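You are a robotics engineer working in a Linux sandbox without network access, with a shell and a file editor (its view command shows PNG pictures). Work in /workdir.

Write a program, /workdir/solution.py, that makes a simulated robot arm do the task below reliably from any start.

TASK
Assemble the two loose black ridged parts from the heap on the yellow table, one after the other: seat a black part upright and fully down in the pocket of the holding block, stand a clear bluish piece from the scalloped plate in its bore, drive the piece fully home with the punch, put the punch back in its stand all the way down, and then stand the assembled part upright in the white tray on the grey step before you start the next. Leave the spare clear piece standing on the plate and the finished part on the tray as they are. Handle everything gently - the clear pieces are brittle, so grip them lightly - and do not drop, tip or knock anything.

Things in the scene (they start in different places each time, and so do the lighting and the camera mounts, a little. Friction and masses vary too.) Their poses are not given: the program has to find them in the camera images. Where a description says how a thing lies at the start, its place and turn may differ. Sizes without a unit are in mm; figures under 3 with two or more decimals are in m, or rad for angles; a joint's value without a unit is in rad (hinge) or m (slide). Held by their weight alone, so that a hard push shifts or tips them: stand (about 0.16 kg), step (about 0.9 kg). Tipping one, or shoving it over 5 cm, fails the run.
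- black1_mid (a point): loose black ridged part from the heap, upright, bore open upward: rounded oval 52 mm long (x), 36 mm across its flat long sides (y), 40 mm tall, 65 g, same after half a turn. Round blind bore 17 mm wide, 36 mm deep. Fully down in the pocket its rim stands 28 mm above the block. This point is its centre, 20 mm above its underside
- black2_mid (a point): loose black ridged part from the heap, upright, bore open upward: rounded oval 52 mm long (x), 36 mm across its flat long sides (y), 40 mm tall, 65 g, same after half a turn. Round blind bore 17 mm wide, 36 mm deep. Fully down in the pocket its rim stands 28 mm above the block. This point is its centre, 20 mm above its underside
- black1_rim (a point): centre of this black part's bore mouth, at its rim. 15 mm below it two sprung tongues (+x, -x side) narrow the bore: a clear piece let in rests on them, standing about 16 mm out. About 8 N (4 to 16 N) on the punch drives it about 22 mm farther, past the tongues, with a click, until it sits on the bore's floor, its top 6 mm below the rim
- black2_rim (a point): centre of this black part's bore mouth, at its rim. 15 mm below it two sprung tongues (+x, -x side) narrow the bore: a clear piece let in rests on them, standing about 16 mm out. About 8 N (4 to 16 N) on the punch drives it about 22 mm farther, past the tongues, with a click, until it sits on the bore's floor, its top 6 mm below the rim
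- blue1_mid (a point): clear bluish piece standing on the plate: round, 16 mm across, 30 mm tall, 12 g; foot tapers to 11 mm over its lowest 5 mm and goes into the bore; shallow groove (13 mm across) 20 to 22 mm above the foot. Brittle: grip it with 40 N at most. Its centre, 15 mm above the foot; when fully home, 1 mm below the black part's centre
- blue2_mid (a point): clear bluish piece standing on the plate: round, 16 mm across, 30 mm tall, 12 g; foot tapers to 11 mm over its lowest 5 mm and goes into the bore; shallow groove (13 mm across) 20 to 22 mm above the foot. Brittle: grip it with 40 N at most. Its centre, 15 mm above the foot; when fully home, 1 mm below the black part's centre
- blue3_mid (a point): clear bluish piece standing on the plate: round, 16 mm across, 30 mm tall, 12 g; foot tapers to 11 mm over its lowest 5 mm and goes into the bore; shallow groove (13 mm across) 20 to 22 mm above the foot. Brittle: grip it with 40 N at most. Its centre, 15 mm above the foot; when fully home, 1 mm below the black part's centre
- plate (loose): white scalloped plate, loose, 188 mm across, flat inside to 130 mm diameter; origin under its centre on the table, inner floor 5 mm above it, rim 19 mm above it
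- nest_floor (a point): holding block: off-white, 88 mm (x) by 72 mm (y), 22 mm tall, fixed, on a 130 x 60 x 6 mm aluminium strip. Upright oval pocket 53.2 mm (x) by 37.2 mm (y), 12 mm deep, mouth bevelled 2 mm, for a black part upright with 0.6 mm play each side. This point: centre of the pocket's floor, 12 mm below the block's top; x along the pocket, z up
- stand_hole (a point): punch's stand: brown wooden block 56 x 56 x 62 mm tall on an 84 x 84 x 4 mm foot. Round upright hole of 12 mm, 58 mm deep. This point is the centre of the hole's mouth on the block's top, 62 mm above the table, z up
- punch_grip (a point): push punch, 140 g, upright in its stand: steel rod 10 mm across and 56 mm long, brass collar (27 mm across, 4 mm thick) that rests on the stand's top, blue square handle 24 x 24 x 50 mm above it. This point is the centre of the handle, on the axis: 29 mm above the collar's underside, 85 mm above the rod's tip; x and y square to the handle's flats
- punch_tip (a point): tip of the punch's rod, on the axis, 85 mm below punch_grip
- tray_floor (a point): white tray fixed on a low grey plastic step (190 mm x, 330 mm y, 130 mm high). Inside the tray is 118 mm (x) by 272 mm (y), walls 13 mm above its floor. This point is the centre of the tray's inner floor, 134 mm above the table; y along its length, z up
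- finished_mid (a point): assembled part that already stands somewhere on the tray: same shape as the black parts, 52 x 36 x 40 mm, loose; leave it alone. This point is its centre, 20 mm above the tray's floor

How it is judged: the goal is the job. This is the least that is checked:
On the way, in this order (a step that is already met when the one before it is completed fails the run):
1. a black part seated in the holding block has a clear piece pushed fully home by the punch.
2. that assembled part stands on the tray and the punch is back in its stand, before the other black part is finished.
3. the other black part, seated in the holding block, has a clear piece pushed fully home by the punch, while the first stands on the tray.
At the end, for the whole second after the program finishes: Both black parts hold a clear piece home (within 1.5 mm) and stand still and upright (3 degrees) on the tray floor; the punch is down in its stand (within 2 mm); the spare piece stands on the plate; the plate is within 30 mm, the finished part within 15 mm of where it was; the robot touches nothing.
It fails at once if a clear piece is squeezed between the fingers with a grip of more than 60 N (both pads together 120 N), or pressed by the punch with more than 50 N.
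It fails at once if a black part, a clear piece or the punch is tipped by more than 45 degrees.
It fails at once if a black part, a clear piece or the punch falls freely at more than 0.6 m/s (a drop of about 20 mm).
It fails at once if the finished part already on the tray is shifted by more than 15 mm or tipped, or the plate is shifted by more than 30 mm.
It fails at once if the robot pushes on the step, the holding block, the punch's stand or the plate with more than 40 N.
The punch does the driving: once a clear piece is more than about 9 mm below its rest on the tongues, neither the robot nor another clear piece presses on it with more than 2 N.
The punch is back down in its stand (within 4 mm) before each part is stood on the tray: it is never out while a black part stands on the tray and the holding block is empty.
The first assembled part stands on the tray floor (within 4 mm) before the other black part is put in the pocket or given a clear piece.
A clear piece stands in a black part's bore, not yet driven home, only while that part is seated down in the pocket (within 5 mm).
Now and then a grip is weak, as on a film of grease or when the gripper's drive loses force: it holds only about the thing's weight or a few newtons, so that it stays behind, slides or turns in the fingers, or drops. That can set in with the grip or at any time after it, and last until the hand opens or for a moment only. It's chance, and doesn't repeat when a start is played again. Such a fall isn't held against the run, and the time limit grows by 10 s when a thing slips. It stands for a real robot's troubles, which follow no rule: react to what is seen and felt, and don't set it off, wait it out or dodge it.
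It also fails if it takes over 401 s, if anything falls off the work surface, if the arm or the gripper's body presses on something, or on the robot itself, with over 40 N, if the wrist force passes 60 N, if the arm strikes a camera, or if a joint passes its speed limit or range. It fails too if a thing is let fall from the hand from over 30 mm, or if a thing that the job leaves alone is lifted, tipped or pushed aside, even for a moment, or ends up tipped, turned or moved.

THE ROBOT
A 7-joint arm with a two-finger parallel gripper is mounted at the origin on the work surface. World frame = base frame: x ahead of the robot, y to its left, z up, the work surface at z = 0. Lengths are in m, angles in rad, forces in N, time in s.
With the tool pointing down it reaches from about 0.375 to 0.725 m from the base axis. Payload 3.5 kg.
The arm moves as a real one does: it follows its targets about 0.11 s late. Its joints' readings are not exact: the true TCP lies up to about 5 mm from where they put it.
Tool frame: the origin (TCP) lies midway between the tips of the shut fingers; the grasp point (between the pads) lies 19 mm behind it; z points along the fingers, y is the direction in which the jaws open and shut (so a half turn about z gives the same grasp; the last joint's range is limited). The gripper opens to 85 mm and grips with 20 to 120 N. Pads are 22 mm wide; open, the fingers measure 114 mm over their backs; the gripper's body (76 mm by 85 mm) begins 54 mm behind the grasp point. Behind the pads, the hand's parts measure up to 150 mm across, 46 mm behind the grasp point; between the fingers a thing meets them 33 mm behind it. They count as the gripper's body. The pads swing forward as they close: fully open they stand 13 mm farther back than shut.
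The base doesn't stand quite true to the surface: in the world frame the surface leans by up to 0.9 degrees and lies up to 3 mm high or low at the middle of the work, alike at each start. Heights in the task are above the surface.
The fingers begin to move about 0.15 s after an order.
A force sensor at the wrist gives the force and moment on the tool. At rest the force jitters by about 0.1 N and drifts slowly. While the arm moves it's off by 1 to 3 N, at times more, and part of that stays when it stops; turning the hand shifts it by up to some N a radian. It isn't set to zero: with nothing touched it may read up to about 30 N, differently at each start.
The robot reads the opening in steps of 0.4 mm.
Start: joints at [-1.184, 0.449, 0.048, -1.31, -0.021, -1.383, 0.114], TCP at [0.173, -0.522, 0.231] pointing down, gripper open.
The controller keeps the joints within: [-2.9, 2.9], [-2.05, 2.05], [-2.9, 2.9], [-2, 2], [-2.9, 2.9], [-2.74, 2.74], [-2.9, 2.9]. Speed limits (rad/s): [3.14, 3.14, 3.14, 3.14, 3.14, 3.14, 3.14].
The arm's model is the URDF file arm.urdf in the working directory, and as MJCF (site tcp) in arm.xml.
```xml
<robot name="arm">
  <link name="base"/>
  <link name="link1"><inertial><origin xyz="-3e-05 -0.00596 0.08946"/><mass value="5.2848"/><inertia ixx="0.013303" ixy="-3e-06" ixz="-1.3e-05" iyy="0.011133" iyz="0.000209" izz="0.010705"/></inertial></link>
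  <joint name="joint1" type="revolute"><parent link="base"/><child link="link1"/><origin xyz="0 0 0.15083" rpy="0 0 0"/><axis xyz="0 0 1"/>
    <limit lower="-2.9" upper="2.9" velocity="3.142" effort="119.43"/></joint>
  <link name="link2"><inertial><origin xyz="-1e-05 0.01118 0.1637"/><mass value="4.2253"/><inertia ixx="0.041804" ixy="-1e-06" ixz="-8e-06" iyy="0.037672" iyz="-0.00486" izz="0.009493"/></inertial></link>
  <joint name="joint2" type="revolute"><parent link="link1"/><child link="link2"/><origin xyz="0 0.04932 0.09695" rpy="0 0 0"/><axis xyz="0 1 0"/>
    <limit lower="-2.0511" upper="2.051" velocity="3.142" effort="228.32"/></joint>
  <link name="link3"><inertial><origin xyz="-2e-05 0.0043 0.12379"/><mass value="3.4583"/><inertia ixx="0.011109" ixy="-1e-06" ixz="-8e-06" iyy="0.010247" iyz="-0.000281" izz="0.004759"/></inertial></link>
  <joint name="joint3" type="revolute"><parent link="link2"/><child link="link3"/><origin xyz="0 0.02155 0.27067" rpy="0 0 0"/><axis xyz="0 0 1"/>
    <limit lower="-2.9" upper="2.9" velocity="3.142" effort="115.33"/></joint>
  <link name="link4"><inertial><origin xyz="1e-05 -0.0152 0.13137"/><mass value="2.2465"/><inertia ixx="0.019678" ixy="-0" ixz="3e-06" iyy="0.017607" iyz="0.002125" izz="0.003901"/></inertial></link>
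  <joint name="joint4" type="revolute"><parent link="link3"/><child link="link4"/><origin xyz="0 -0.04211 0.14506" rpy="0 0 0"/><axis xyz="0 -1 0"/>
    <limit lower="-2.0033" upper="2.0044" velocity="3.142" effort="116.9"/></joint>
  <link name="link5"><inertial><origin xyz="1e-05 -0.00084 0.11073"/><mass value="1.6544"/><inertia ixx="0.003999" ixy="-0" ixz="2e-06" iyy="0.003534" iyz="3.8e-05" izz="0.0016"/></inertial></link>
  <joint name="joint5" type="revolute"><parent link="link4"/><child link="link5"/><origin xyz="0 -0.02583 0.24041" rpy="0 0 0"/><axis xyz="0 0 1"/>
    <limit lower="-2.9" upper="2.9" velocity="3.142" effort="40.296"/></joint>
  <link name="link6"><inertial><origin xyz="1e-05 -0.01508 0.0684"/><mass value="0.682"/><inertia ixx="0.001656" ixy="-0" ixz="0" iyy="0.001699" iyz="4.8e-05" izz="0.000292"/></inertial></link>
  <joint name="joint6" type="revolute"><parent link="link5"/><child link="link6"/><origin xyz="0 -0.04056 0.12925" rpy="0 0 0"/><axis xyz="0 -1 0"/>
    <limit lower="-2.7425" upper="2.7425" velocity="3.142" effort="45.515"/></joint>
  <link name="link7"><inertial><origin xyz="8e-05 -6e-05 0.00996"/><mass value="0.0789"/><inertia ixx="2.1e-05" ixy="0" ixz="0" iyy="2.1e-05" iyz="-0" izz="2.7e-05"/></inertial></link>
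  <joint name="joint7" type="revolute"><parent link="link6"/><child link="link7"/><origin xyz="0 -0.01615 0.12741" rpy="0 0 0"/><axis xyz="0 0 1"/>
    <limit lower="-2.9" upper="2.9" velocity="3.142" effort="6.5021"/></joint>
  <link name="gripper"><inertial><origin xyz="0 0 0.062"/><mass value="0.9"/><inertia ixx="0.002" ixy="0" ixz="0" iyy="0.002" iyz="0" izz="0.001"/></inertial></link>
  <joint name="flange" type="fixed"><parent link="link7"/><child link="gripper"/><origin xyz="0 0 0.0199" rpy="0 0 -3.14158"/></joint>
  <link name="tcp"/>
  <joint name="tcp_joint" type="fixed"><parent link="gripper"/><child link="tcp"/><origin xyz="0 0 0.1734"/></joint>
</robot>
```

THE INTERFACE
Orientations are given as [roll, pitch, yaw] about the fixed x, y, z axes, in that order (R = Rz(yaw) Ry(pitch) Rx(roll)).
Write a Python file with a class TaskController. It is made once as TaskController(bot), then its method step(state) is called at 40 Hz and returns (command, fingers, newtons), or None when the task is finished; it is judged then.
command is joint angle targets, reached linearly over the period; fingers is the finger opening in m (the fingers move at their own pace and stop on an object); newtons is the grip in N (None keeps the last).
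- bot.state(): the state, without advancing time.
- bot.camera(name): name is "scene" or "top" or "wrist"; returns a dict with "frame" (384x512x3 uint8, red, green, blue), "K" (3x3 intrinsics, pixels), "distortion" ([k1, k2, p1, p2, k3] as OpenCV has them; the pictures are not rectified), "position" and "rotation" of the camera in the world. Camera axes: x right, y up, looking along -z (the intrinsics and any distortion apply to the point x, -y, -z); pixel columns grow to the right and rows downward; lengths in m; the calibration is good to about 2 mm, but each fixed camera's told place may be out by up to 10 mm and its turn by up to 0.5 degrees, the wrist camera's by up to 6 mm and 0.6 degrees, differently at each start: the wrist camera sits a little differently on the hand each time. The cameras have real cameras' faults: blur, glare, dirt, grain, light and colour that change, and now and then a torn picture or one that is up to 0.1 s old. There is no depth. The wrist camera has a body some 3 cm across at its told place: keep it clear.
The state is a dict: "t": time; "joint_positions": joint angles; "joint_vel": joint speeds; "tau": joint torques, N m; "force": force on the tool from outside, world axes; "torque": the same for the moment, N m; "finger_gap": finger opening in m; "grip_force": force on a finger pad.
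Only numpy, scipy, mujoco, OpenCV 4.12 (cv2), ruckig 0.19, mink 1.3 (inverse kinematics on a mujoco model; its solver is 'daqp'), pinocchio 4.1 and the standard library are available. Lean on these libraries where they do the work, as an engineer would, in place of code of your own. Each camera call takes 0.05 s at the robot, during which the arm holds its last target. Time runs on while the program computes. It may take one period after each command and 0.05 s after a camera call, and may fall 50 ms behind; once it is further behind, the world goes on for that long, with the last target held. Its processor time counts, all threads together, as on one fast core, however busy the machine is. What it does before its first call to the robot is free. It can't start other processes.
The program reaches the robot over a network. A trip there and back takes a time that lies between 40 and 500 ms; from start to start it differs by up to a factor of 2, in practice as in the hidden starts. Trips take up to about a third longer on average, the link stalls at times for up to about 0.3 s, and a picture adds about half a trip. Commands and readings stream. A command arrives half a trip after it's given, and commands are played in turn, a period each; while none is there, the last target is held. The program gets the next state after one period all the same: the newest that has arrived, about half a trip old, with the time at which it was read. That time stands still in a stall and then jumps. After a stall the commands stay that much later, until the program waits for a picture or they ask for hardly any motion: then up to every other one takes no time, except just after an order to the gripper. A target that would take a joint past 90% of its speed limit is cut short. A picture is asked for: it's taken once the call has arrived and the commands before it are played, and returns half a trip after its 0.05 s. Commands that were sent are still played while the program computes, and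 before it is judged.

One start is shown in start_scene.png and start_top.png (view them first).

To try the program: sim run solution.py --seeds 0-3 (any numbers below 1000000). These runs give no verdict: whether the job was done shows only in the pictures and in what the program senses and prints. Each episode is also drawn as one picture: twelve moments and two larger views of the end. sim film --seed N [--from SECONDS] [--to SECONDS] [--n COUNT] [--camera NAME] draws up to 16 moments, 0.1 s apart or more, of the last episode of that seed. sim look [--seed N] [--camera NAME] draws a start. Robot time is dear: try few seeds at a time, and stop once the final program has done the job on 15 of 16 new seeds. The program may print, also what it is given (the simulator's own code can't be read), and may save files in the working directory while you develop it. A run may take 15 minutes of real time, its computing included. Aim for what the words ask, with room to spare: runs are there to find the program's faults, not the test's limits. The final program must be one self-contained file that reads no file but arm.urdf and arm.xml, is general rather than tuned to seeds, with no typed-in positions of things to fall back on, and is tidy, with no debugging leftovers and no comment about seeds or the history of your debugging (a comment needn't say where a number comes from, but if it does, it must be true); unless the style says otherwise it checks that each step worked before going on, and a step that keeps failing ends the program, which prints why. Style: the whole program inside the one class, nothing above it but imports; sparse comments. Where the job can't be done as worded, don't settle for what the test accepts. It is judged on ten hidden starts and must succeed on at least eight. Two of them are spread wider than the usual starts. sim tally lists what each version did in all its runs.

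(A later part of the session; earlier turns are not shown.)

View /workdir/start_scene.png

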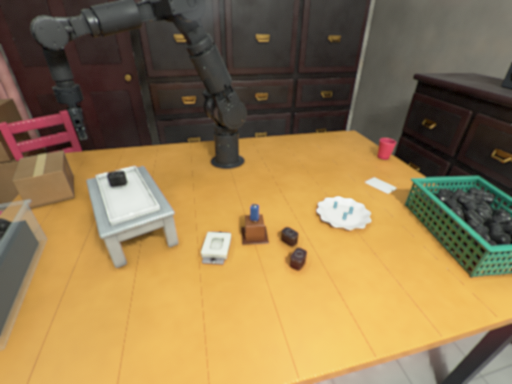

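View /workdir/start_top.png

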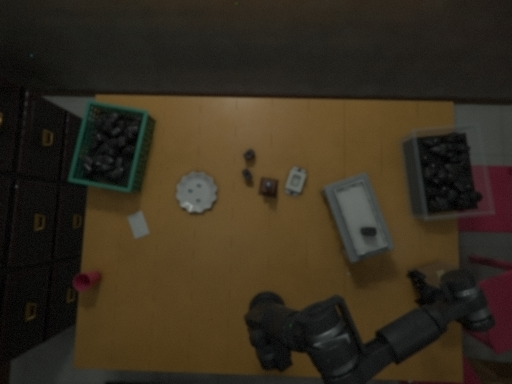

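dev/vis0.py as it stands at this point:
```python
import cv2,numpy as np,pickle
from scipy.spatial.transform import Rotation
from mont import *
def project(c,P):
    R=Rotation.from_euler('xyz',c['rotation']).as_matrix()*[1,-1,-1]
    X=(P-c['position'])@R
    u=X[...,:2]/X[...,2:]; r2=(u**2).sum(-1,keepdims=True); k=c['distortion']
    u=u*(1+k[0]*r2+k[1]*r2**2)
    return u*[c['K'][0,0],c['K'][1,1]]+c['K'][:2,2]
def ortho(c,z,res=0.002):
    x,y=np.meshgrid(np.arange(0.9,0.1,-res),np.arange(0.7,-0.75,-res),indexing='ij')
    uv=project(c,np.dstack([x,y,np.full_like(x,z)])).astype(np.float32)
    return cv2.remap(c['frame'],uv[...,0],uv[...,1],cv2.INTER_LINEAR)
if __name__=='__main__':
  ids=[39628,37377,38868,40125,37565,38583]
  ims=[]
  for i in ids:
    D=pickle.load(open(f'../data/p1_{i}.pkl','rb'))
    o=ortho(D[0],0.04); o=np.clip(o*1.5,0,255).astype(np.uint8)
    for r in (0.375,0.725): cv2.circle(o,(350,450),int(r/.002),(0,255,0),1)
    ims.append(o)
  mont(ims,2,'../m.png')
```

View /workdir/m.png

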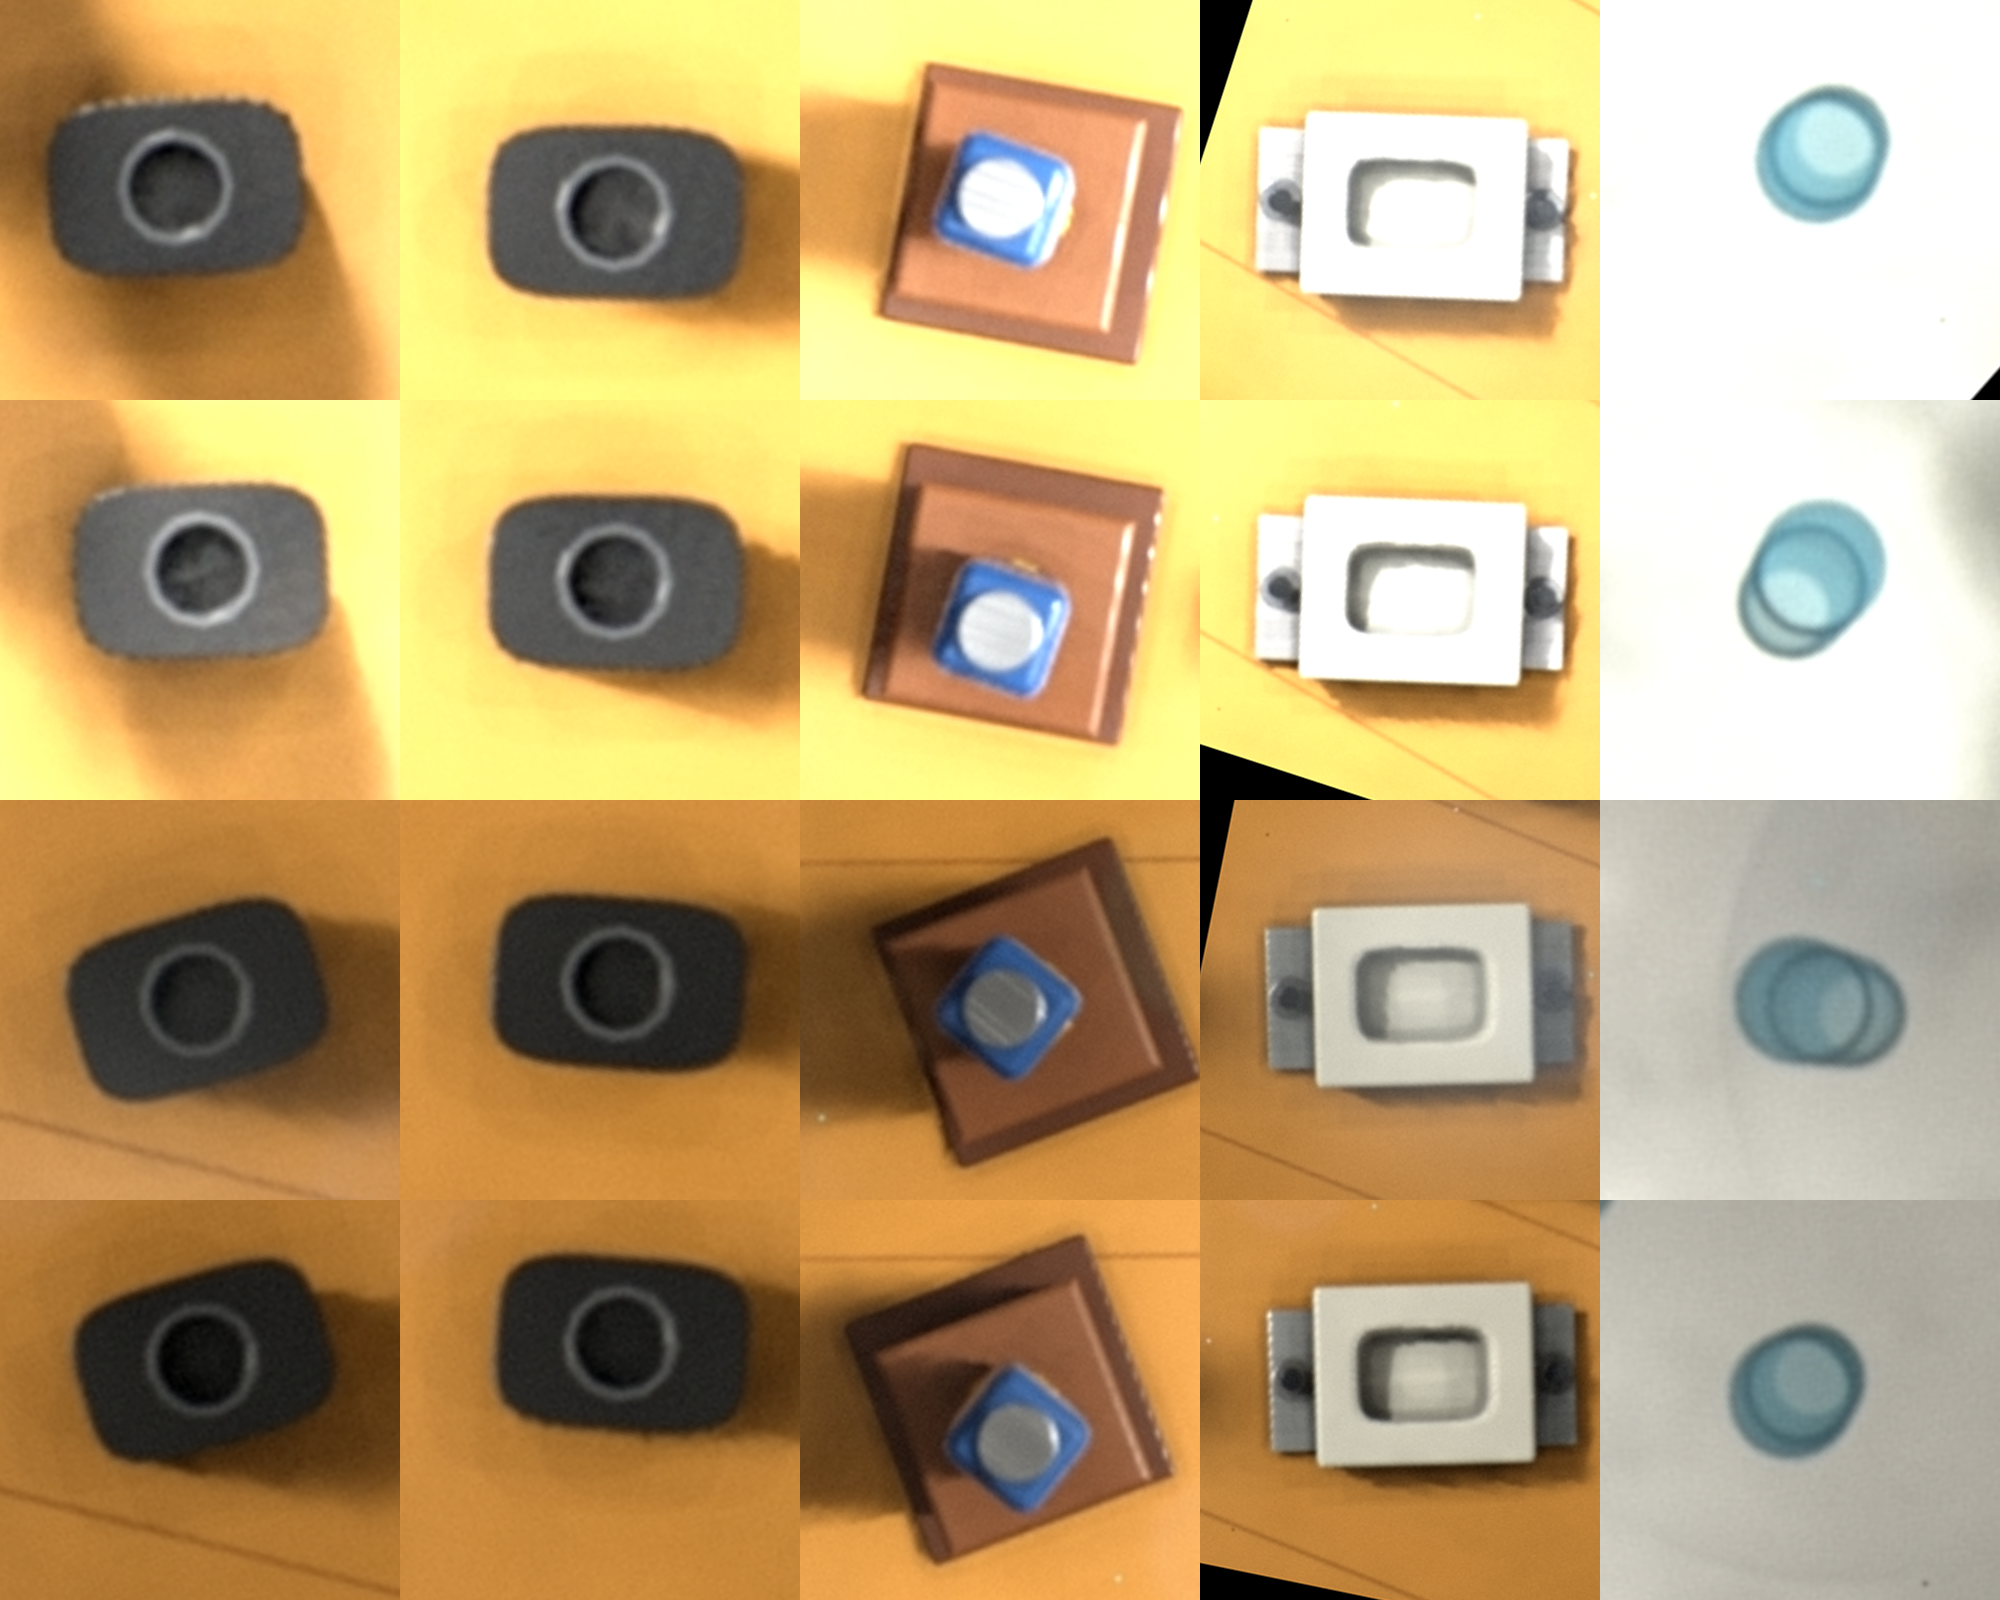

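```bash
cd /workdir/dev; cat > fit.py <<'E'
class Fit:
    # half sizes, squareness, top, bottom, colour weights rising outward
    SHAPES={'part':((0.026,0.018),3.6,0.040,0.0,(1,0.3,-0.6)),
            'nest':((0.044,0.036),40,0.022,0.003,(0.3,-0.3,-1)),
            'punch':((0.012,0.012),6,0.113,0.068,(1,0,-1)),
            'piece':((0.008,0.008),2,0.035,0.010,(1,0,0))}
    def ground(self,p): return -0.00064+0.00615*p[0]+0.01156*p[1]
    def outline(self,half,power,n=64):
        a=(np.arange(2000)+.5)*np.pi/1000; u=np.c_[np.cos(a),np.sin(a)]
        p=u/(np.abs(u/half)**power).sum(1,keepdims=True)**(1/power)
        s=np.cumsum(np.linalg.norm(p-np.roll(p,1,0),axis=1))
        p=p[np.searchsorted(s,(np.arange(n)+.5)/n*s[-1])]
        nrm=np.sign(p)*np.abs(p/half)**(power-1)/half
        return p,nrm/np.linalg.norm(nrm,axis=1,keepdims=True)
    def fit(self,c,kind,pose,lift=0,draw=None):
        half,power,top,bottom,w=self.SHAPES[kind]
        pose=np.array(pose,float); grow=np.zeros(2)
        p,n=self.outline(half,power); ring=np.zeros(len(p),bool)
        if kind=='part':
            p2,n2=self.outline((0.01,0.01),2,40); p=np.r_[p,p2]; n=np.r_[n,n2]; ring=np.r_[ring,np.ones(40,bool)]
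        im=c['frame'].astype(np.float32)
        px=(c['position'][2]-top-lift)/c['K'][0,0]
        for span in (5,3,2,2):
            cs,sn=np.cos(pose[2]),np.sin(pose[2]); R=np.array([[cs,-sn],[sn,cs]])
            P,N=p@R.T,n@R.T
            facing=((c['position'][:2]-pose[:2]-P)*N).sum(1)>0
            z=self.ground(pose)+lift+np.where(facing&~ring,bottom,top)
            s=np.arange(-span-3,span+3.01,0.25)*px
            xy=pose[:2]+P[:,None]+N[:,None]*(s+grow[ring*1][:,None])[...,None]
            uv=self.project(c,np.dstack([xy,np.broadcast_to(z[:,None],xy.shape[:2])])).astype(np.float32)
            col=cv2.remap(im,uv[...,0],uv[...,1],cv2.INTER_CUBIC)
            e=np.where(ring[:,None],-ndimage.gaussian_filter1d(col.mean(2),3.5,order=2)*8,ndimage.gaussian_filter1d(col@np.float32(w),3,order=1))[:,11:-11]
            i=e[:,1:-1].argmax(1)+1; k=np.arange(len(i)); a,b,d=e[k,i-1],e[k,i],e[k,i+1]
            off=s[11+i]+0.25*px*np.clip(0.5*(a-d)/np.minimum(a-2*b+d,-1e-6),-1,1)
            u,v=uv[:,len(s)//2].T
            ok=(b>0)&(b>=a)&(b>=d)&(u>4)&(u<507)&(v>4)&((v<245)|((v<325)&(abs(u-256)<70)))
            if ok.sum()<20: return None
            w0=ok*np.clip(b/np.median(b[ok]),0,1)
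            A=np.c_[N,P[:,0]*N[:,1]-P[:,1]*N[:,0],~ring,ring]
            wt=w0
            for sig in (2,1,0.6,0.5):
                x=np.linalg.solve((A.T*wt)@A+np.diag([1e-3,1e-3,1e-6,2,2]),(A.T*wt)@off-np.r_[0,0,0,2*grow])
                r=(off-A@x)/px; wt=w0/(1+(r/sig)**2)**2
            pose+=x[:3]; grow+=x[3:]
        if draw is not None:
            for j in np.where(ok)[0]:
                cv2.circle(draw,tuple((uv[j,11+i[j]]*3+1).astype(int)),1,(0,255,0) if abs(r[j])<.7 else (255,0,0),-1)
        return pose,(ok&(abs(r)<0.7)).mean(),grow
E
cat > t_fit.py <<'E'
from vis0 import *
from scipy import ndimage
import time
exec(open('coarse.py').read());exec(open('fit.py').read())
class C(Coarse,Fit):pass
C=C(); np.set_printoptions(precision=2,suppress=True,linewidth=150)
kinds=dict(b1='part',b2='part',nest='nest',punch='punch',p1='piece',p2='piece',p3='piece')
par=dict(part=('black',(0.052,0.036),0.012,0.008,np.pi),nest=('white',(0.088,0.072),0.002,0.012,np.pi),punch=('blue',(0.024,0.024),0.004,0.006,np.pi/2),piece=('cyan',(0.016,0.016),0.008,0.005,0))
OBS={}
for id in (39628,38868):
    D,P,L=pickle.load(open(f'../data/p2_{id}.pkl','rb')); obs=[];ims=[]
    for k,kind in kinds.items():
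        p0=P[k]
        for j,c in enumerate(D):
            if c['tag']==k or (c['tag']=='plate' and kind=='piece'):
                name,size,cor,mar,turn=par[kind]
                z=C.SHAPES[kind][2]+C.ground(p0)-(0.01 if kind=='piece' else 0)
                h=max(size)/2+0.04
                p,sc=C.match([c],name,z,size,cor,mar,turn,lo=p0[:2]-h,hi=p0[:2]+h,res=0.0015,avoid=[(P[o],0.02) for o in kinds if o!=k])
                if kind=='nest': p[2]=p0[2]
                dr=cv2.resize(c['frame'],None,fx=3,fy=3,interpolation=cv2.INTER_CUBIC)
                r=C.fit(c,kind,p,draw=dr)
                u,v=(project(c,np.r_[r[0][:2],z])*3).astype(int); ims.append(cv2.getRectSubPix(dr,(330,330),(int(u),int(v))))
                print(id,k,j,round(float(sc),2),(r[0]-p0)*[1e3,1e3,57.3],round(r[1],2),r[2]*1e3)
                obs.append((k,j,r[0],r[1]))
    OBS[id]=obs
    mont(ims,6,f'../m{id}.png')
pickle.dump(OBS,open('obs.pkl','wb'))
E
python t_fit.py
```

View /workdir/m39628.png

```text
39628 b1 8 0.46 [ 4.87  3.11 -1.83] 0.93 [-0.31  0.28]
39628 b1 9 0.82 [ 4.45 -3.08 -2.69] 0.89 [-0.22  0.35]
39628 b1 10 0.55 [10.4  -4.35 -1.62] 0.81 [-0.3   0.31]
39628 b2 11 0.74 [-2.59  3.88  0.94] 0.92 [-0.49  0.32]
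39628 b2 12 0.73 [-3.25 -2.2   1.28] 0.96 [-0.48  0.38]
39628 b2 13 0.74 [ 2.41 -3.4   1.13] 0.95 [-0.56  0.32]
39628 nest 17 0.68 [16.3  -8.07  2.09] 0.75 [0.67 0.  ]
39628 nest 18 0.69 [ 13.43 -11.12   2.13] 0.73 [0.66 0.  ]
39628 nest 19 0.68 [ 14.69 -12.47   2.13] 0.69 [-0.26  0.  ]
39628 nest 20 0.68 [10.13 -7.85  2.04] 0.78 [0.71 0.  ]
39628 nest 21 0.68 [-14.83   4.99   2.  ] 0.73 [0.65 0.  ]
39628 nest 22 0.68 [-1.9   7.06  2.29] 1.0 [0.38 0.  ]
39628 nest 23 0.68 [13.41 -2.47  2.13] 0.78 [0.77 0.  ]
39628 nest 24 0.67 [1.36 4.25 2.19] 1.0 [0.52 0.  ]
39628 punch 14 0.44 [ 0.39  6.15 19.88] 0.7 [-0.16  0.  ]
39628 punch 15 0.36 [ 0.73  0.03 19.17] 0.88 [-0.17  0.  ]
39628 punch 16 0.4 [ 6.44 -0.27 19.77] 0.73 [-0.08  0.  ]
39628 p1 4 0.87 [ 2.17 -4.91  0.  ] 1.0 [-0.57  0.  ]
39628 p1 5 0.82 [ 2.48 -5.05 -0.  ] 1.0 [-0.34  0.  ]
39628 p1 6 0.81 [ 7.96 -2.19 -0.  ] 1.0 [-0.36  0.  ]
39628 p1 7 0.8 [-0.07  0.96 -0.  ] 1.0 [-0.66  0.  ]
39628 p2 4 0.79 [ 1.87 -3.55  0.  ] 1.0 [-0.26  0.  ]
39628 p2 5 0.69 [ 2.45 -3.94 -0.  ] 0.97 [0.04 0.  ]
39628 p2 6 0.66 [ 7.84 -0.93 -0.  ] 1.0 [-0.09  0.  ]
39628 p2 7 0.86 [-0.45  2.19  0.  ] 1.0 [-0.4  0. ]
39628 p3 4 0.74 [ 5.33 -6.71  0.  ] 1.0 [-0.45  0.  ]
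39628 p3 5 0.69 [ 5.52 -7.18 -0.  ] 0.92 [-0.01  0.  ]
39628 p3 6 0.81 [10.98 -4.15  0.  ] 1.0 [-0.04  0.  ]
39628 p3 7 0.7 [ 3.19 -0.98  0.  ] 1.0 [-0.52  0.  ]
38868 b1 8 0.79 [  1.38   7.95 -16.29] 0.93 [-0.53  0.28]
38868 b1 9 0.83 [  0.5   -0.23 -16.25] 0.97 [-0.44  0.3 ]
38868 b1 10 0.8 [  8.22  -1.72 -16.37] 0.97 [-0.52  0.26]
38868 b2 11 0.78 [-2.78 11.97  4.38] 0.83 [-0.81  0.28]
38868 b2 12 0.79 [-3.27  3.77  4.42] 0.94 [-0.56  0.28]
38868 b2 13 0.79 [4.34 2.88 4.22] 0.93 [-0.55  0.22]
38868 nest 17 0.76 [ 2.72  6.54 -1.39] 1.0 [0. 0.]
38868 nest 18 0.77 [-0.69  1.87 -1.36] 1.0 [0.02 0.  ]
38868 nest 19 0.74 [-1.25  1.62 -1.45] 0.95 [-0.81  0.  ]
38868 nest 20 0.63 [-22.79  11.91  -1.42] 0.8 [0.05 0.  ]
38868 nest 21 0.62 [17.42 -5.98 -1.35] 0.59 [0.11 0.  ]
38868 nest 22 0.78 [-4.71 14.17 -1.39] 1.0 [-0.39  0.  ]
38868 nest 23 0.76 [-5.   13.26 -1.34] 1.0 [0.08 0.  ]
38868 nest 24 0.76 [ 0.54 12.49 -1.34] 1.0 [0.04 0.  ]
38868 punch 14 0.45 [ 3.92  9.26 38.21] 0.7 [-0.65  0.  ]
38868 punch 15 0.48 [ 0.94  1.77 38.61] 1.0 [-0.35  0.  ]
38868 punch 16 0.46 [ 7.37 -1.49 39.28] 0.77 [-0.35  0.  ]
38868 p1 4 0.8 [ 0.73 -0.38  0.  ] 1.0 [0.01 0.  ]
38868 p1 5 0.7 [0.09 0.23 0.  ] 1.0 [0.04 0.  ]
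38868 p1 6 0.87 [6.92 3.33 0.  ] 1.0 [0. 0.]
38868 p1 7 0.79 [-3.79  6.76 -0.  ] 1.0 [-0.05  0.  ]
38868 p2 4 0.84 [-0.11 -1.19  0.  ] 1.0 [-0.18  0.  ]
38868 p2 5 0.87 [-0.89 -0.55  0.  ] 1.0 [-0.2  0. ]
38868 p2 6 0.88 [5.99 2.62 0.  ] 1.0 [-0.42  0.  ]
38868 p2 7 0.83 [-4.53  5.98 -0.  ] 1.0 [-0.28  0.  ]
38868 p3 4 0.86 [0.06 0.18 0.  ] 1.0 [-0.1  0. ]
38868 p3 5 0.79 [-0.62  0.81  0.  ] 1.0 [-0.01  0.  ]
38868 p3 6 0.76 [ 6.12  3.91 -0.  ] 0.97 [-0.1  0. ]
38868 p3 7 0.88 [-4.39  7.27  0.  ] 1.0 [-0.04  0.  ]
```

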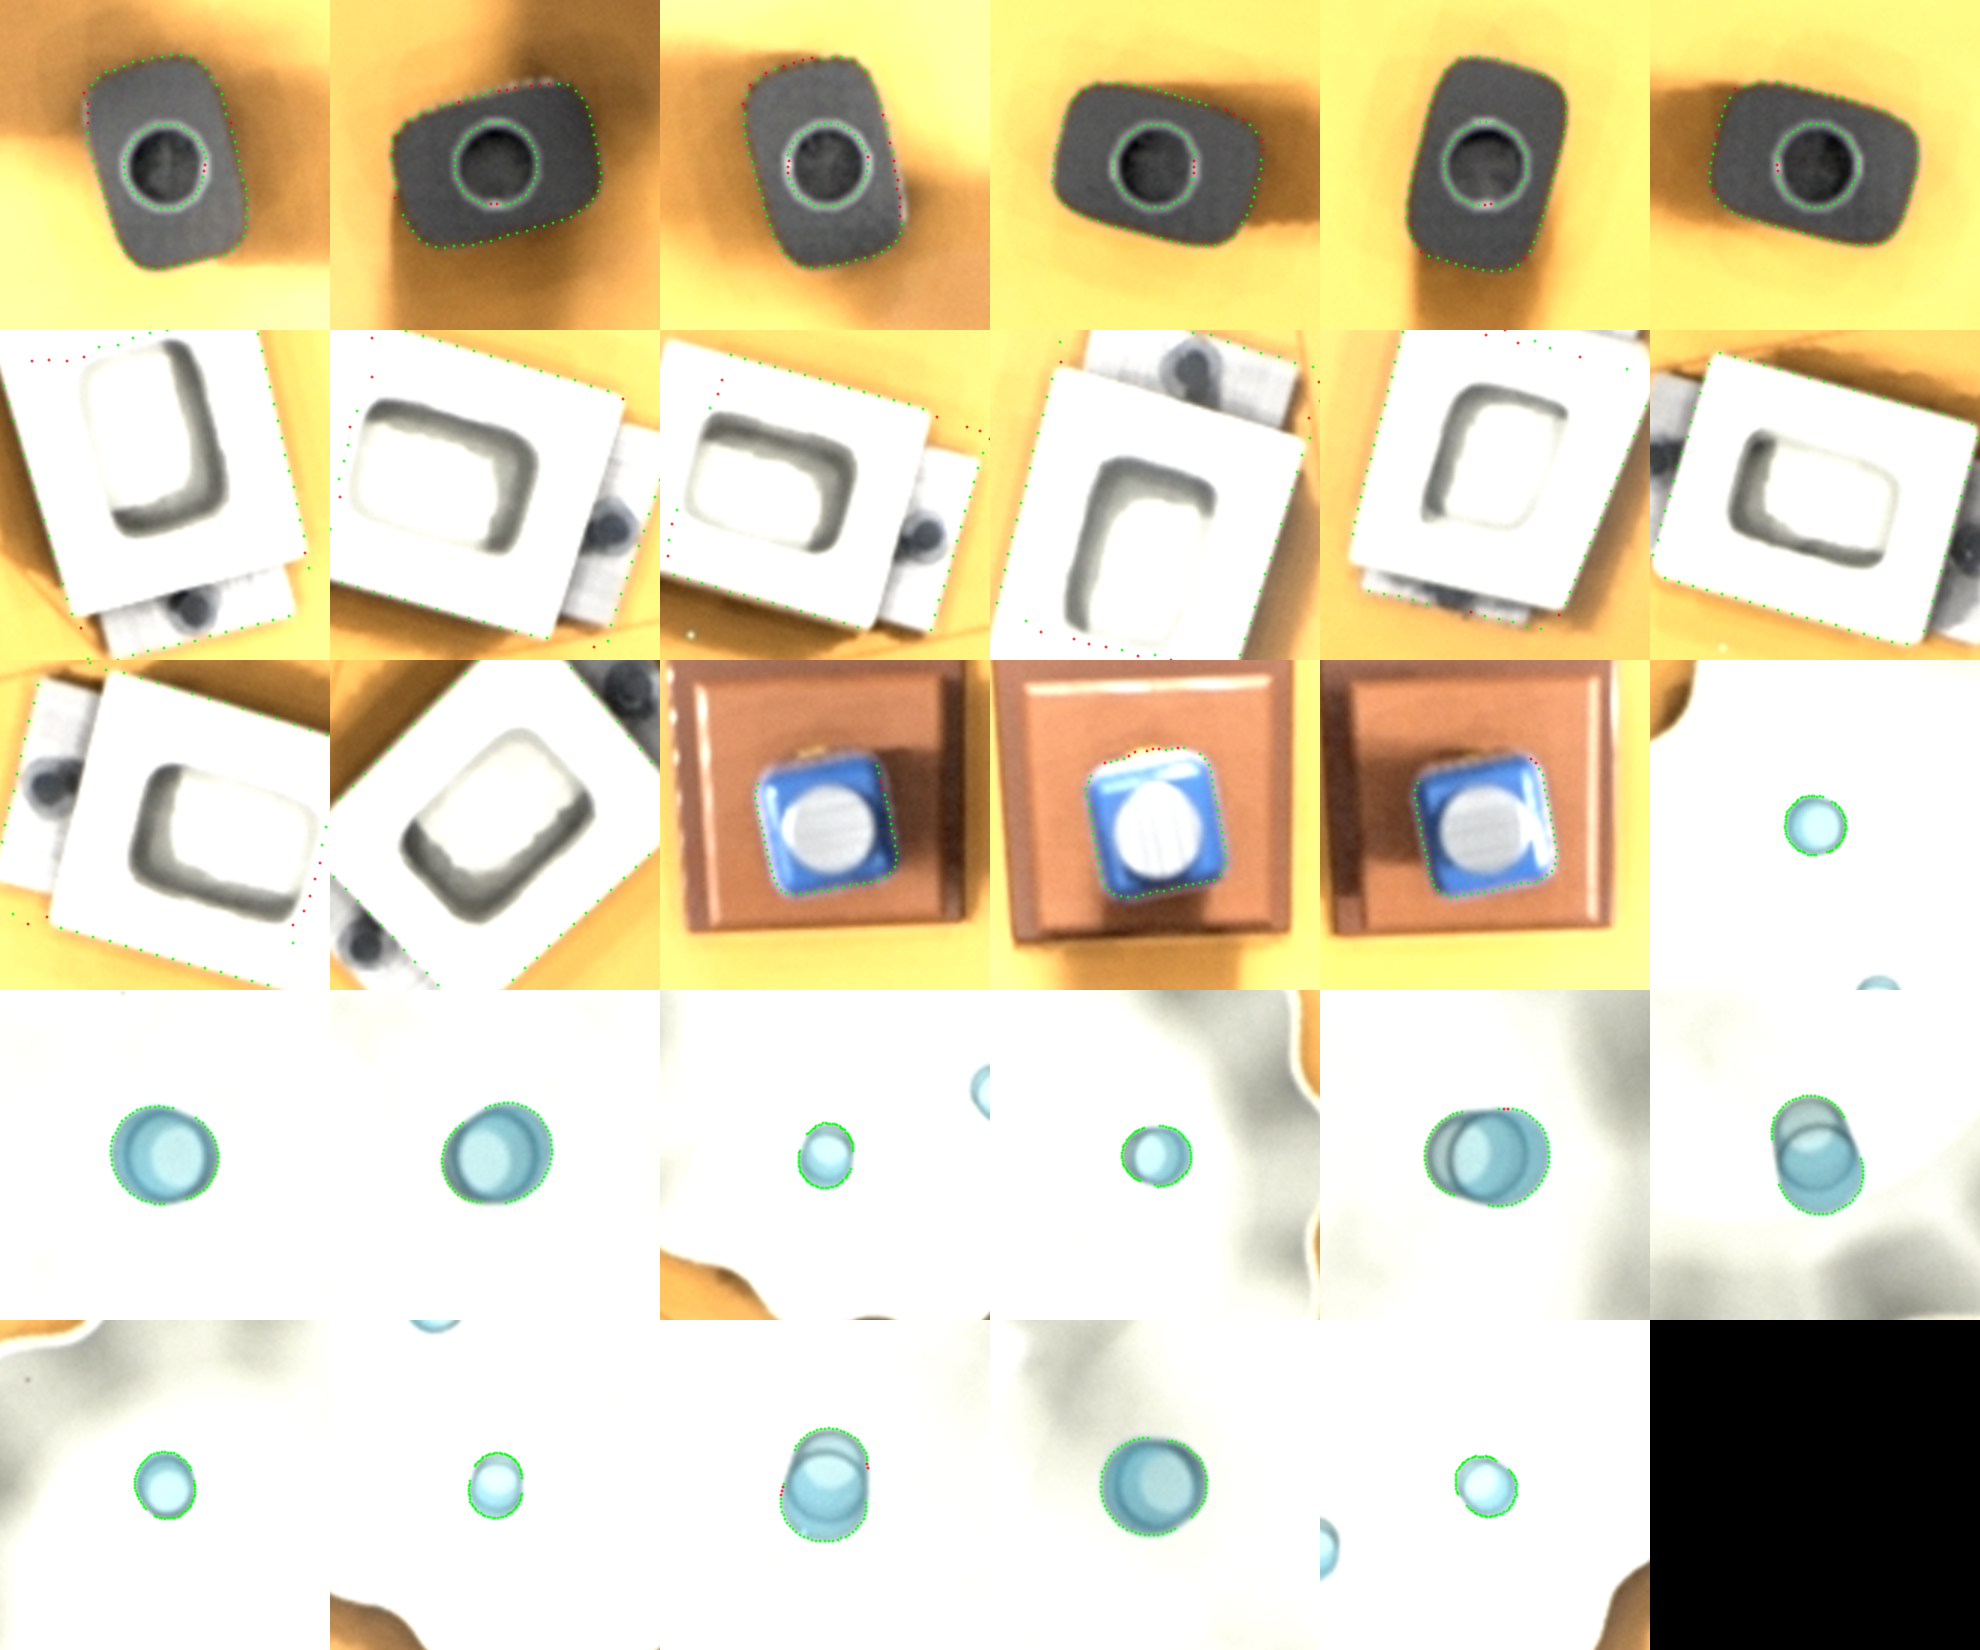

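```bash
cd /workdir/dev; python - <<'E'
s=open('fit.py').read()
s=s.replace("""        im=c['frame']""","""        top=np.full(len(p),top); bottom=np.full(len(p),bottom); flat=np.zeros(len(p),bool)
        if kind=='nest':
            flat=abs(p[:,1])<0.032
            p2,n2=self.outline((0.065,0.03),40,80); k=abs(p2[:,0])>0.05
            p=np.r_[p,p2[k]]; n=np.r_[n,n2[k]]; m=k.sum(); ring=np.zeros(len(p),bool); flat=np.r_[flat,np.zeros(m,bool)]
            top=np.r_[top,[0.006]*m]; bottom=np.r_[np.where(flat[:-m],0.006,0.002),[0.0]*m]
        im=c['frame']""")
s=s.replace("c['position'][2]-top-lift","c['position'][2]-top[0]-lift")
s=s.replace("            i=e[:,1:-1]","            e[flat]=abs(ndimage.gaussian_filter1d(col[flat].mean(2),3,order=1))[:,11:-11]\n            i=e[:,1:-1]")
open('fit.py','w').write(s)
s=open('t_fit.py').read()
s=s.replace("nest=('white',(0.088,0.072),0.002,0.012,np.pi)","nest=('pale',(0.13,0.066),0.008,0.012,np.pi)").replace("-(0.01 if kind=='piece' else 0)","-(0.01 if kind in('piece','nest') else 0)")
s=s.replace("print(id,k","k=='nest' and print(id,k")
open('t_fit.py','w').write(s)
E
python t_fit.py
cat > ba.py <<'E'
from vis0 import *
from scipy import ndimage
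from scipy.optimize import least_squares
import mujoco
exec(open('coarse.py').read());exec(open('fit.py').read())
class C(Coarse,Fit):pass
C=C(); np.set_printoptions(precision=2,suppress=True,linewidth=150)
m=mujoco.MjModel.from_xml_path('../arm.xml');d=mujoco.MjData(m)
def fk(q):
    d.qpos[:]=q;mujoco.mj_kinematics(m,d);return d.site_xpos[0].copy(),d.site_xmat[0].reshape(3,3).copy()
OBS=pickle.load(open('obs.pkl','rb'))
kinds=dict(b1='part',b2='part',nest='nest',punch='punch',p1='piece',p2='piece',p3='piece')
H=dict(part=.04,nest=.018,punch=.113,piece=.025)
for id,obs in OBS.items():
    D,P,L=pickle.load(open(f'../data/p2_{id}.pkl','rb'))
    T=[]
    for c in D:
        p,R=fk(c['q']); T.append(np.r_[R.T@(c['position']-p),Rotation.from_matrix(R.T@Rotation.from_euler('xyz',c['rotation']).as_matrix()).as_euler('xyz')%(2*np.pi)])
    T=np.array(T); print('mount',T.mean(0)*1e3,T.std(0)*1e3)
    names=list(kinds); rays=[]
    for k,j,p,qual in obs:
        c=D[j]; Rc=Rotation.from_euler('xyz',c['rotation']).as_matrix()
        X=np.r_[p[:2],C.ground(p)+H[kinds[k]]]; rays.append(Rc.T@(X-c['position']))
    for jo in (0,1):
      def res(x,show=False):
        out=[]
        for (k,j,p,qual),ray in zip(obs,rays):
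            c=D[j]; p0,R0=fk(c['q']); p1,R1=fk(c['q']+x[6:13]*jo)
            Rc=R1@R0.T@Rotation.from_euler('xyz',c['rotation']).as_matrix()@Rotation.from_rotvec(x[3:6]).as_matrix()
            pc=p1+R1@(R0.T@(c['position']-p0)+x[:3])
            v=Rc@ray; o=x[13+2*names.index(k):][:2]; z=C.ground(o)+H[kinds[k]]
            if jo: z+=p1[2]-p0[2]
            r=(pc+v*(z-pc[2])/v[2])[:2]-o; out+=list(r*1e3)
            if show: print(k,j,r*1e3,end='; ')
        return np.r_[out,x[:3]/.004*.3,x[3:6]/.007*.3,x[6:13]/.003*.3]
      r=least_squares(res,np.r_[np.zeros(13),np.concatenate([P[k][:2] for k in names])],loss='soft_l1',f_scale=0.5,x_scale=1e-3)
      print(id,'rms',np.sqrt(np.mean(r.fun[:-13]**2)),r.x[:13]*1e3); res(r.x,True); print()
E
python ba.py
```

```text
39628 nest 17 0.77 [ 1.78 -0.39  2.19] 0.96 [0.64 0.  ]
39628 nest 18 0.77 [-1.51 -3.24  2.25] 0.95 [0.63 0.  ]
39628 nest 19 0.78 [-2.44 -3.62  2.17] 0.86 [-0.01  0.  ]
39628 nest 20 0.76 [-6.1   0.73  2.27] 0.93 [0.66 0.  ]
39628 nest 21 0.73 [-7.14  0.88  1.98] 0.67 [0.54 0.  ]
39628 nest 22 0.75 [-1.92  7.01  2.31] 0.96 [0.25 0.  ]
39628 nest 23 0.77 [-2.38  5.89  2.26] 0.95 [0.67 0.  ]
39628 nest 24 0.78 [1.35 4.25 2.23] 0.98 [0.49 0.  ]
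38868 nest 17 0.79 [ 2.74  6.53 -1.39] 0.99 [-0.02  0.  ]
38868 nest 18 0.79 [-0.64  1.85 -1.37] 0.99 [-0.  0.]
38868 nest 19 0.79 [-1.37  1.3  -1.46] 0.78 [-0.57  0.  ]
38868 nest 20 0.67 [-7.83  5.26 -1.39] 0.96 [-0.04  0.  ]
38868 nest 21 0.65 [-8.28  5.37 -1.28] 0.69 [-0.05  0.  ]
38868 nest 22 0.78 [-4.76 14.13 -1.39] 0.97 [-0.45  0.  ]
38868 nest 23 0.79 [-4.99 13.27 -1.35] 0.99 [0.06 0.  ]
38868 nest 24 0.79 [ 0.55 12.5  -1.33] 0.98 [0.03 0.  ]
mount [  76.75   -1.38 -142.14 2836.92  209.94 1570.87] [   0.24    0.31    0.19    0.3  1127.75    0.84]
39628 rms 0.23676867949136118 [ 2.15 -3.52  3.46  5.57 -7.35  2.38  0.   -0.   -0.    0.    0.   -0.    0.  ]
b1 8 [-0.23  0.25]; b1 9 [0.2  0.07]; b1 10 [ 0.02 -0.37]; b2 11 [-0.3   0.04]; b2 12 [ 0.3  -0.05]; b2 13 [0.   0.01]; nest 17 [-0.27 -0.05]; nest 18 [-0.14 -0.25]; nest 19 [-0.72 -0.24]; nest 20 [ 0.24 -0.02]; nest 21 [ 0.16 -0.22]; nest 22 [0.31 0.89]; nest 23 [0.25 0.18]; nest 24 [-0.07  0.11]; punch 14 [-0.42  0.01]; punch 15 [ 0.35 -0.07]; punch 16 [0.03 0.06]; p1 4 [0.31 0.19]; p1 5 [-0.21 -0.01]; p1 6 [-0.01 -0.2 ]; p1 7 [-0.06  0.02]; p2 4 [0.41 0.08]; p2 5 [-0.13  0.03]; p2 6 [-0.13  0.02]; p2 7 [-0.07 -0.14]; p3 4 [0.28 0.19]; p3 5 [-0.15  0.  ]; p3 6 [-0.06 -0.09]; p3 7 [-0.05 -0.09]; 
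39628 rms 0.09243018360772784 [ 2.47 -4.09  1.62  4.39 -8.37 -0.13  0.03  0.21 -0.37 -3.2   2.29 -1.32 -0.54]
b1 8 [-0.09  0.03]; b1 9 [0.05 0.09]; b1 10 [ 0.05 -0.13]; b2 11 [-0.11 -0.  ]; b2 12 [ 0.08 -0.05]; b2 13 [0.03 0.05]; nest 17 [-0.04 -0.11]; nest 18 [-0.09 -0.2 ]; nest 19 [-0.06  0.29]; nest 20 [-0.05 -0.05]; nest 21 [-0.04  0.01]; nest 22 [0.04 0.11]; nest 23 [ 0.14 -0.01]; nest 24 [ 0.11 -0.01]; punch 14 [-0.16 -0.14]; punch 15 [0.23 0.01]; punch 16 [-0.05  0.12]; p1 4 [0.06 0.03]; p1 5 [-0.11  0.02]; p1 6 [ 0.1  -0.04]; p1 7 [-0.05 -0.  ]; p2 4 [0.06 0.07]; p2 5 [-0.03  0.01]; p2 6 [ 0.1  -0.02]; p2 7 [-0.12 -0.06]; p3 4 [0.1  0.13]; p3 5 [-0.1 -0. ]; p3 6 [-0.   -0.08]; p3 7 [ 0.01 -0.04]; 
mount [  76.68   -1.39 -142.11 2836.97  419.32 1570.79] [   0.19    0.16    0.18    0.64 1567.18    0.48]
38868 rms 0.2732694183559746 [ 4.02 -1.34  1.57  2.43  4.68  6.54  0.    0.   -0.   -0.    0.   -0.   -0.  ]
b1 8 [-0.16  0.26]; b1 9 [ 0.19 -0.01]; b1 10 [-0.02 -0.25]; b2 11 [-0.17  0.14]; b2 12 [ 0.27 -0.09]; b2 13 [-0.07 -0.05]; nest 17 [-0.32 -0.13]; nest 18 [-0.12 -0.23]; nest 19 [-0.84 -0.52]; nest 20 [ 0.4  -0.01]; nest 21 [ 0.72 -0.2 ]; nest 22 [0.2  0.94]; nest 23 [0.07 0.3 ]; nest 24 [-0.17  0.22]; punch 14 [-0.26  0.49]; punch 15 [ 0.25 -0.33]; punch 16 [ 0.01 -0.08]; p1 4 [0.22 0.13]; p1 5 [-0.01  0.07]; p1 6 [-0.04 -0.15]; p1 7 [-0.16 -0.05]; p2 4 [0.32 0.13]; p2 5 [-0.15  0.02]; p2 6 [-0.11 -0.15]; p2 7 [-0.02 -0.  ]; p3 4 [0.35 0.11]; p3 5 [-0.08  0.13]; p3 6 [-0.2 -0.1]; p3 7 [-0.02 -0.14]; 
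38868 rms 0.07858784964087898 [ 4.69 -1.86 -1.46  0.21  3.74  4.61  0.    0.62  0.74 -3.9   2.27 -0.98 -0.65]
b1 8 [-0.05  0.04]; b1 9 [ 0.03 -0.01]; b1 10 [ 0.02 -0.03]; b2 11 [-0.    0.07]; b2 12 [ 0.03 -0.06]; b2 13 [-0.03 -0.01]; nest 17 [-0.05 -0.19]; nest 18 [-0.09 -0.17]; nest 19 [-0.03  0.1 ]; nest 20 [ 0.06 -0.06]; nest 21 [0.17 0.13]; nest 22 [-0.05  0.02]; nest 23 [-0.04  0.08]; nest 24 [0.03 0.08]; punch 14 [-0.03  0.27]; punch 15 [ 0.09 -0.16]; punch 16 [-0.06 -0.09]; p1 4 [0.08 0.  ]; p1 5 [0.02 0.06]; p1 6 [-0.06 -0.04]; p1 7 [-0.04 -0.02]; p2 4 [ 0.04 -0.08]; p2 5 [-0.03  0.05]; p2 6 [-0.02  0.08]; p2 7 [ 0.01 -0.05]; p3 4 [0.01 0.07]; p3 5 [0.04 0.08]; p3 6 [-0.03 -0.1 ]; p3 7 [-0.02 -0.06];
```

```bash
cd /workdir/dev; cat > ba2.py <<'E'
from vis0 import *
from scipy import ndimage
from scipy.optimize import least_squares
import mujoco,sys,mink,ruckig
exec(open('coarse.py').read());exec(open('fit.py').read())
class C(Coarse,Fit):
    plane=np.zeros(3)
    def ground(s,p): return s.plane@[1,p[0]-.5,p[1]]
C=C(); np.set_printoptions(precision=2,suppress=True,linewidth=150)
m=mujoco.MjModel.from_xml_path('../arm.xml');d=mujoco.MjData(m)
def fk(q):
    d.qpos[:]=q;mujoco.mj_kinematics(m,d);return d.site_xpos[0].copy(),d.site_xmat[0].reshape(3,3).copy()
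def ik(p):
    az=np.arctan2(p[1],p[0]);idx=[0,1,3,4,5]
    def f(x):
        q=np.zeros(7);q[idx]=x;a,R=fk(q);return np.r_[a-p,R[:2,2]]
    q=np.zeros(7);q[idx]=least_squares(f,[az,.6,-1.5,0,-1]).x;return q
OBS=pickle.load(open('obs.pkl','rb'))
kinds=dict(b1='part',b2='part',nest='nest',punch='punch',p1='piece',p2='piece',p3='piece')
H=dict(part=.04,nest=.018,punch=.10,piece=.0225)
for use in (range(27),[0,1,2,3,4,5,9,12,15,18,19,21,22,23]):
 for id,obs0 in OBS.items():
    D,P,L=pickle.load(open(f'../data/p2_{id}.pkl','rb'))
    names=list(kinds); pose={k:np.median([o[2] for o in obs0 if o[0]==k],0) for k in names}
    for c in D:
        p,R=fk(c['q']); c['m']=(R.T@(c['position']-p),R.T@Rotation.from_euler('xyz',c['rotation']).as_matrix())
    def cam(c,x):
        p1,R1=fk(c['q']+x[6:13]); return p1+R1@(c['m'][0]+x[:3]),R1@c['m'][1]@Rotation.from_rotvec(x[3:6]).as_matrix()
    x=np.r_[np.zeros(16),np.concatenate([pose[k][:2] for k in names])]; C.plane=np.zeros(3)
    for it in range(3):
        obs=[]
        for j in use:
            c=D[j]; pc,Rc=cam(c,x); c['position']=pc; c['rotation']=Rotation.from_matrix(Rc).as_euler('xyz')
            for k in names:
                off=np.hypot(*(pose[k][:2]-pc[:2]))/pc[2]
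                if off>(0.6 if kinds[k]!='punch' else 0.1): continue
                if it==0:
                    o=[o for o in obs0 if o[0]==k and o[1]==j]
                    if not o: continue
                    p0=o[0][2]
                else: p0=pose[k]
                r=C.fit(c,kinds[k],p0)
                if r and r[1]>0.6: obs.append((k,j,Rc.T@(np.r_[r[0][:2],C.ground(r[0])+H[kinds[k]]]-pc)))
        def res(x,show=False):
            out=[];cams={j:cam(D[j],x) for j in use}
            for k,j,ray in obs:
                pc,Rc=cams[j]
                v=Rc@ray; o=x[16+2*names.index(k):][:2]; z=x[13:16]@[1,o[0]-.5,o[1]]+H[kinds[k]]
                r=((pc+v*(z-pc[2])/v[2])[:2]-o)*0.3/pc[2]; out+=list(r*1e3)
                if show and np.hypot(*r)>4e-4: print(k,j,r*1e3,end='; ')
            return np.r_[out,x[:3]/.004*.15,x[3:6]/.007*.15,x[6:13]/.003*.15,x[13:16]/[.003,.01,.01]*.15]
        r=least_squares(res,x,loss='soft_l1',f_scale=0.2,x_scale=1e-3); x=r.x; C.plane=x[13:16]
        for i,k in enumerate(names): pose[k][:2]=x[16+2*i:][:2]
    print(id,len(obs),'rms',np.sqrt(np.mean(r.fun[:-16]**2)),r.x[:16]*1e3); res(r.x,True); print()
    for p in ((.379,-.093,.00062),(.655,.217,.0059),(.308,.27,.00438)):
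        a=fk(ik(np.array(p))+x[6:13])[0]; print('  touch err',(a[2]-C.ground(a))*1e3)
E
python ba2.py
```

```text
39628 49 rms 0.09485473706909145 [ 2.66 -4.09  0.74  3.6  -8.17 -0.09 -0.    2.39 -0.22 -3.84  2.52 -1.34 -0.55  0.4   5.7  11.3 ]
punch 2 [-0.   -0.47]; 
  touch err 0.18764711182603888
  touch err -0.8483369181672579
  touch err 0.19039169263726421
38868 47 rms 0.0693270984325828 [ 4.57 -1.85 -1.5   0.42  2.53  9.57 -0.    2.66  0.59 -4.22  2.41 -0.52 -1.16  0.1   7.47 10.63]

  touch err 0.41257469800869945
  touch err -1.0758964490012053
  touch err 0.7696061070024793
39628 29 rms 0.093543623068994 [ 2.78 -3.88  1.14  3.04 -7.73 -0.23  0.01  1.78 -1.15 -4.35  2.22 -0.82 -0.43  0.41  5.5  10.4 ]
punch 2 [-0.06 -0.4 ]; 
  touch err 0.25100388578825034
  touch err -0.28240598539159983
  touch err 0.5664555489629146
38868 29 rms 0.056744138171963894 [ 4.7  -1.62 -1.43  0.13  3.09  9.34  0.    2.45 -1.1  -4.06  2.1  -0.24 -1.11  0.1   6.7  11.19]

  touch err 0.5914296864804045
  touch err -0.6833037637631614
  touch err 0.6963642466746333
```

```bash
cd /workdir; cat > dev/reach.py <<'E'
import mujoco,mink,numpy as np,time
np.set_printoptions(precision=2,suppress=True,linewidth=150)
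m=mujoco.MjModel.from_xml_path('arm.xml'); m.jnt_range[3]=(-1.97,-0.3)
cf=mink.Configuration(m); t=mink.FrameTask('tcp','site',1,.5); e=mink.PostureTask(m,cost=[0,0,.003,0,0,0,0]); e.set_target(np.zeros(7)); L=[mink.ConfigurationLimit(m)]
def ik(p,q,n):
    cf.update(q); t.set_target(mink.SE3.from_rotation_and_translation(mink.SO3.from_matrix(np.diag([1.,-1,-1])),np.array(p)))
    for _ in range(n): cf.integrate_inplace(mink.solve_ik(cf,[t,e],1,'daqp',1e-5,limits=L),1)
    return cf.q.copy(),np.linalg.norm(t.compute_error(cf)[:3])*1e3
q0=np.array([0,.45,0,-1.3,0,-1.4,0])
for r in (.44,.43,.42,.41,.40,.39,.375,.36):
    q=q0
    q,err=ik([r,0,.2],q,30); mx=0
    for z in np.arange(.2,.018,-.002):
        q2,err=ik([r,0,z],q,3); mx=max(mx,abs(q2-q).max()/.002); q=q2
    print(r,q,round(err,2),'max rad/m',round(mx,1))
for z in (.02,.1,.16,.2,.25,.3,.36):
    q=q0
    for r in np.arange(.5,.85,.005):
        q,err=ik([r,0,z],q,5)
        if err>.1:break
    print(z,round(r,3),q)
t0=time.time();ik([.5,0,.1],q0,100);print((time.time()-t0)/100)
E
python dev/reach.py
```

```text
0.44 [ 0.12  0.48  0.   -1.94 -0.   -0.72  0.12] 0.0 max rad/m 2.7
0.43 [ 0.13  0.46  0.   -1.97 -0.   -0.71  0.13] 0.0 max rad/m 2.7
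0.42 [ 0.21  0.47 -0.11 -1.97  0.07 -0.7   0.06] 0.01 max rad/m 3.5
0.41 [ 0.3   0.49 -0.21 -1.97  0.16 -0.7  -0.01] 0.02 max rad/m 4.7
0.4 [ 0.39  0.51 -0.32 -1.97  0.24 -0.7  -0.08] 0.03 max rad/m 5.8
0.39 [ 0.48  0.53 -0.43 -1.97  0.34 -0.71 -0.16] 0.04 max rad/m 6.8
0.375 [ 0.6   0.59 -0.6  -1.97  0.49 -0.73 -0.29] 0.06 max rad/m 8.2
0.36 [ 0.72  0.67 -0.78 -1.97  0.67 -0.78 -0.45] 0.09 max rad/m 9.7
0.02 0.78 [ 0.01  1.29  0.37 -0.3  -0.35 -1.57  0.12]
0.1 0.765 [ 0.02  1.19  0.31 -0.3  -0.29 -1.67  0.11]
0.16 0.75 [ 0.01  1.1   0.37 -0.3  -0.33 -1.75  0.12]
0.2 0.735 [ 0.03  1.05  0.3  -0.3  -0.27 -1.8   0.11]
0.25 0.715 [ 0.02  0.98  0.33 -0.3  -0.28 -1.87  0.12]
0.3 0.69 [ 0.02  0.91  0.32 -0.3  -0.27 -1.94  0.12]
0.36 0.655 [ 0.01  0.82  0.37 -0.3  -0.3  -2.04  0.13]
6.33835792541504e-05
```

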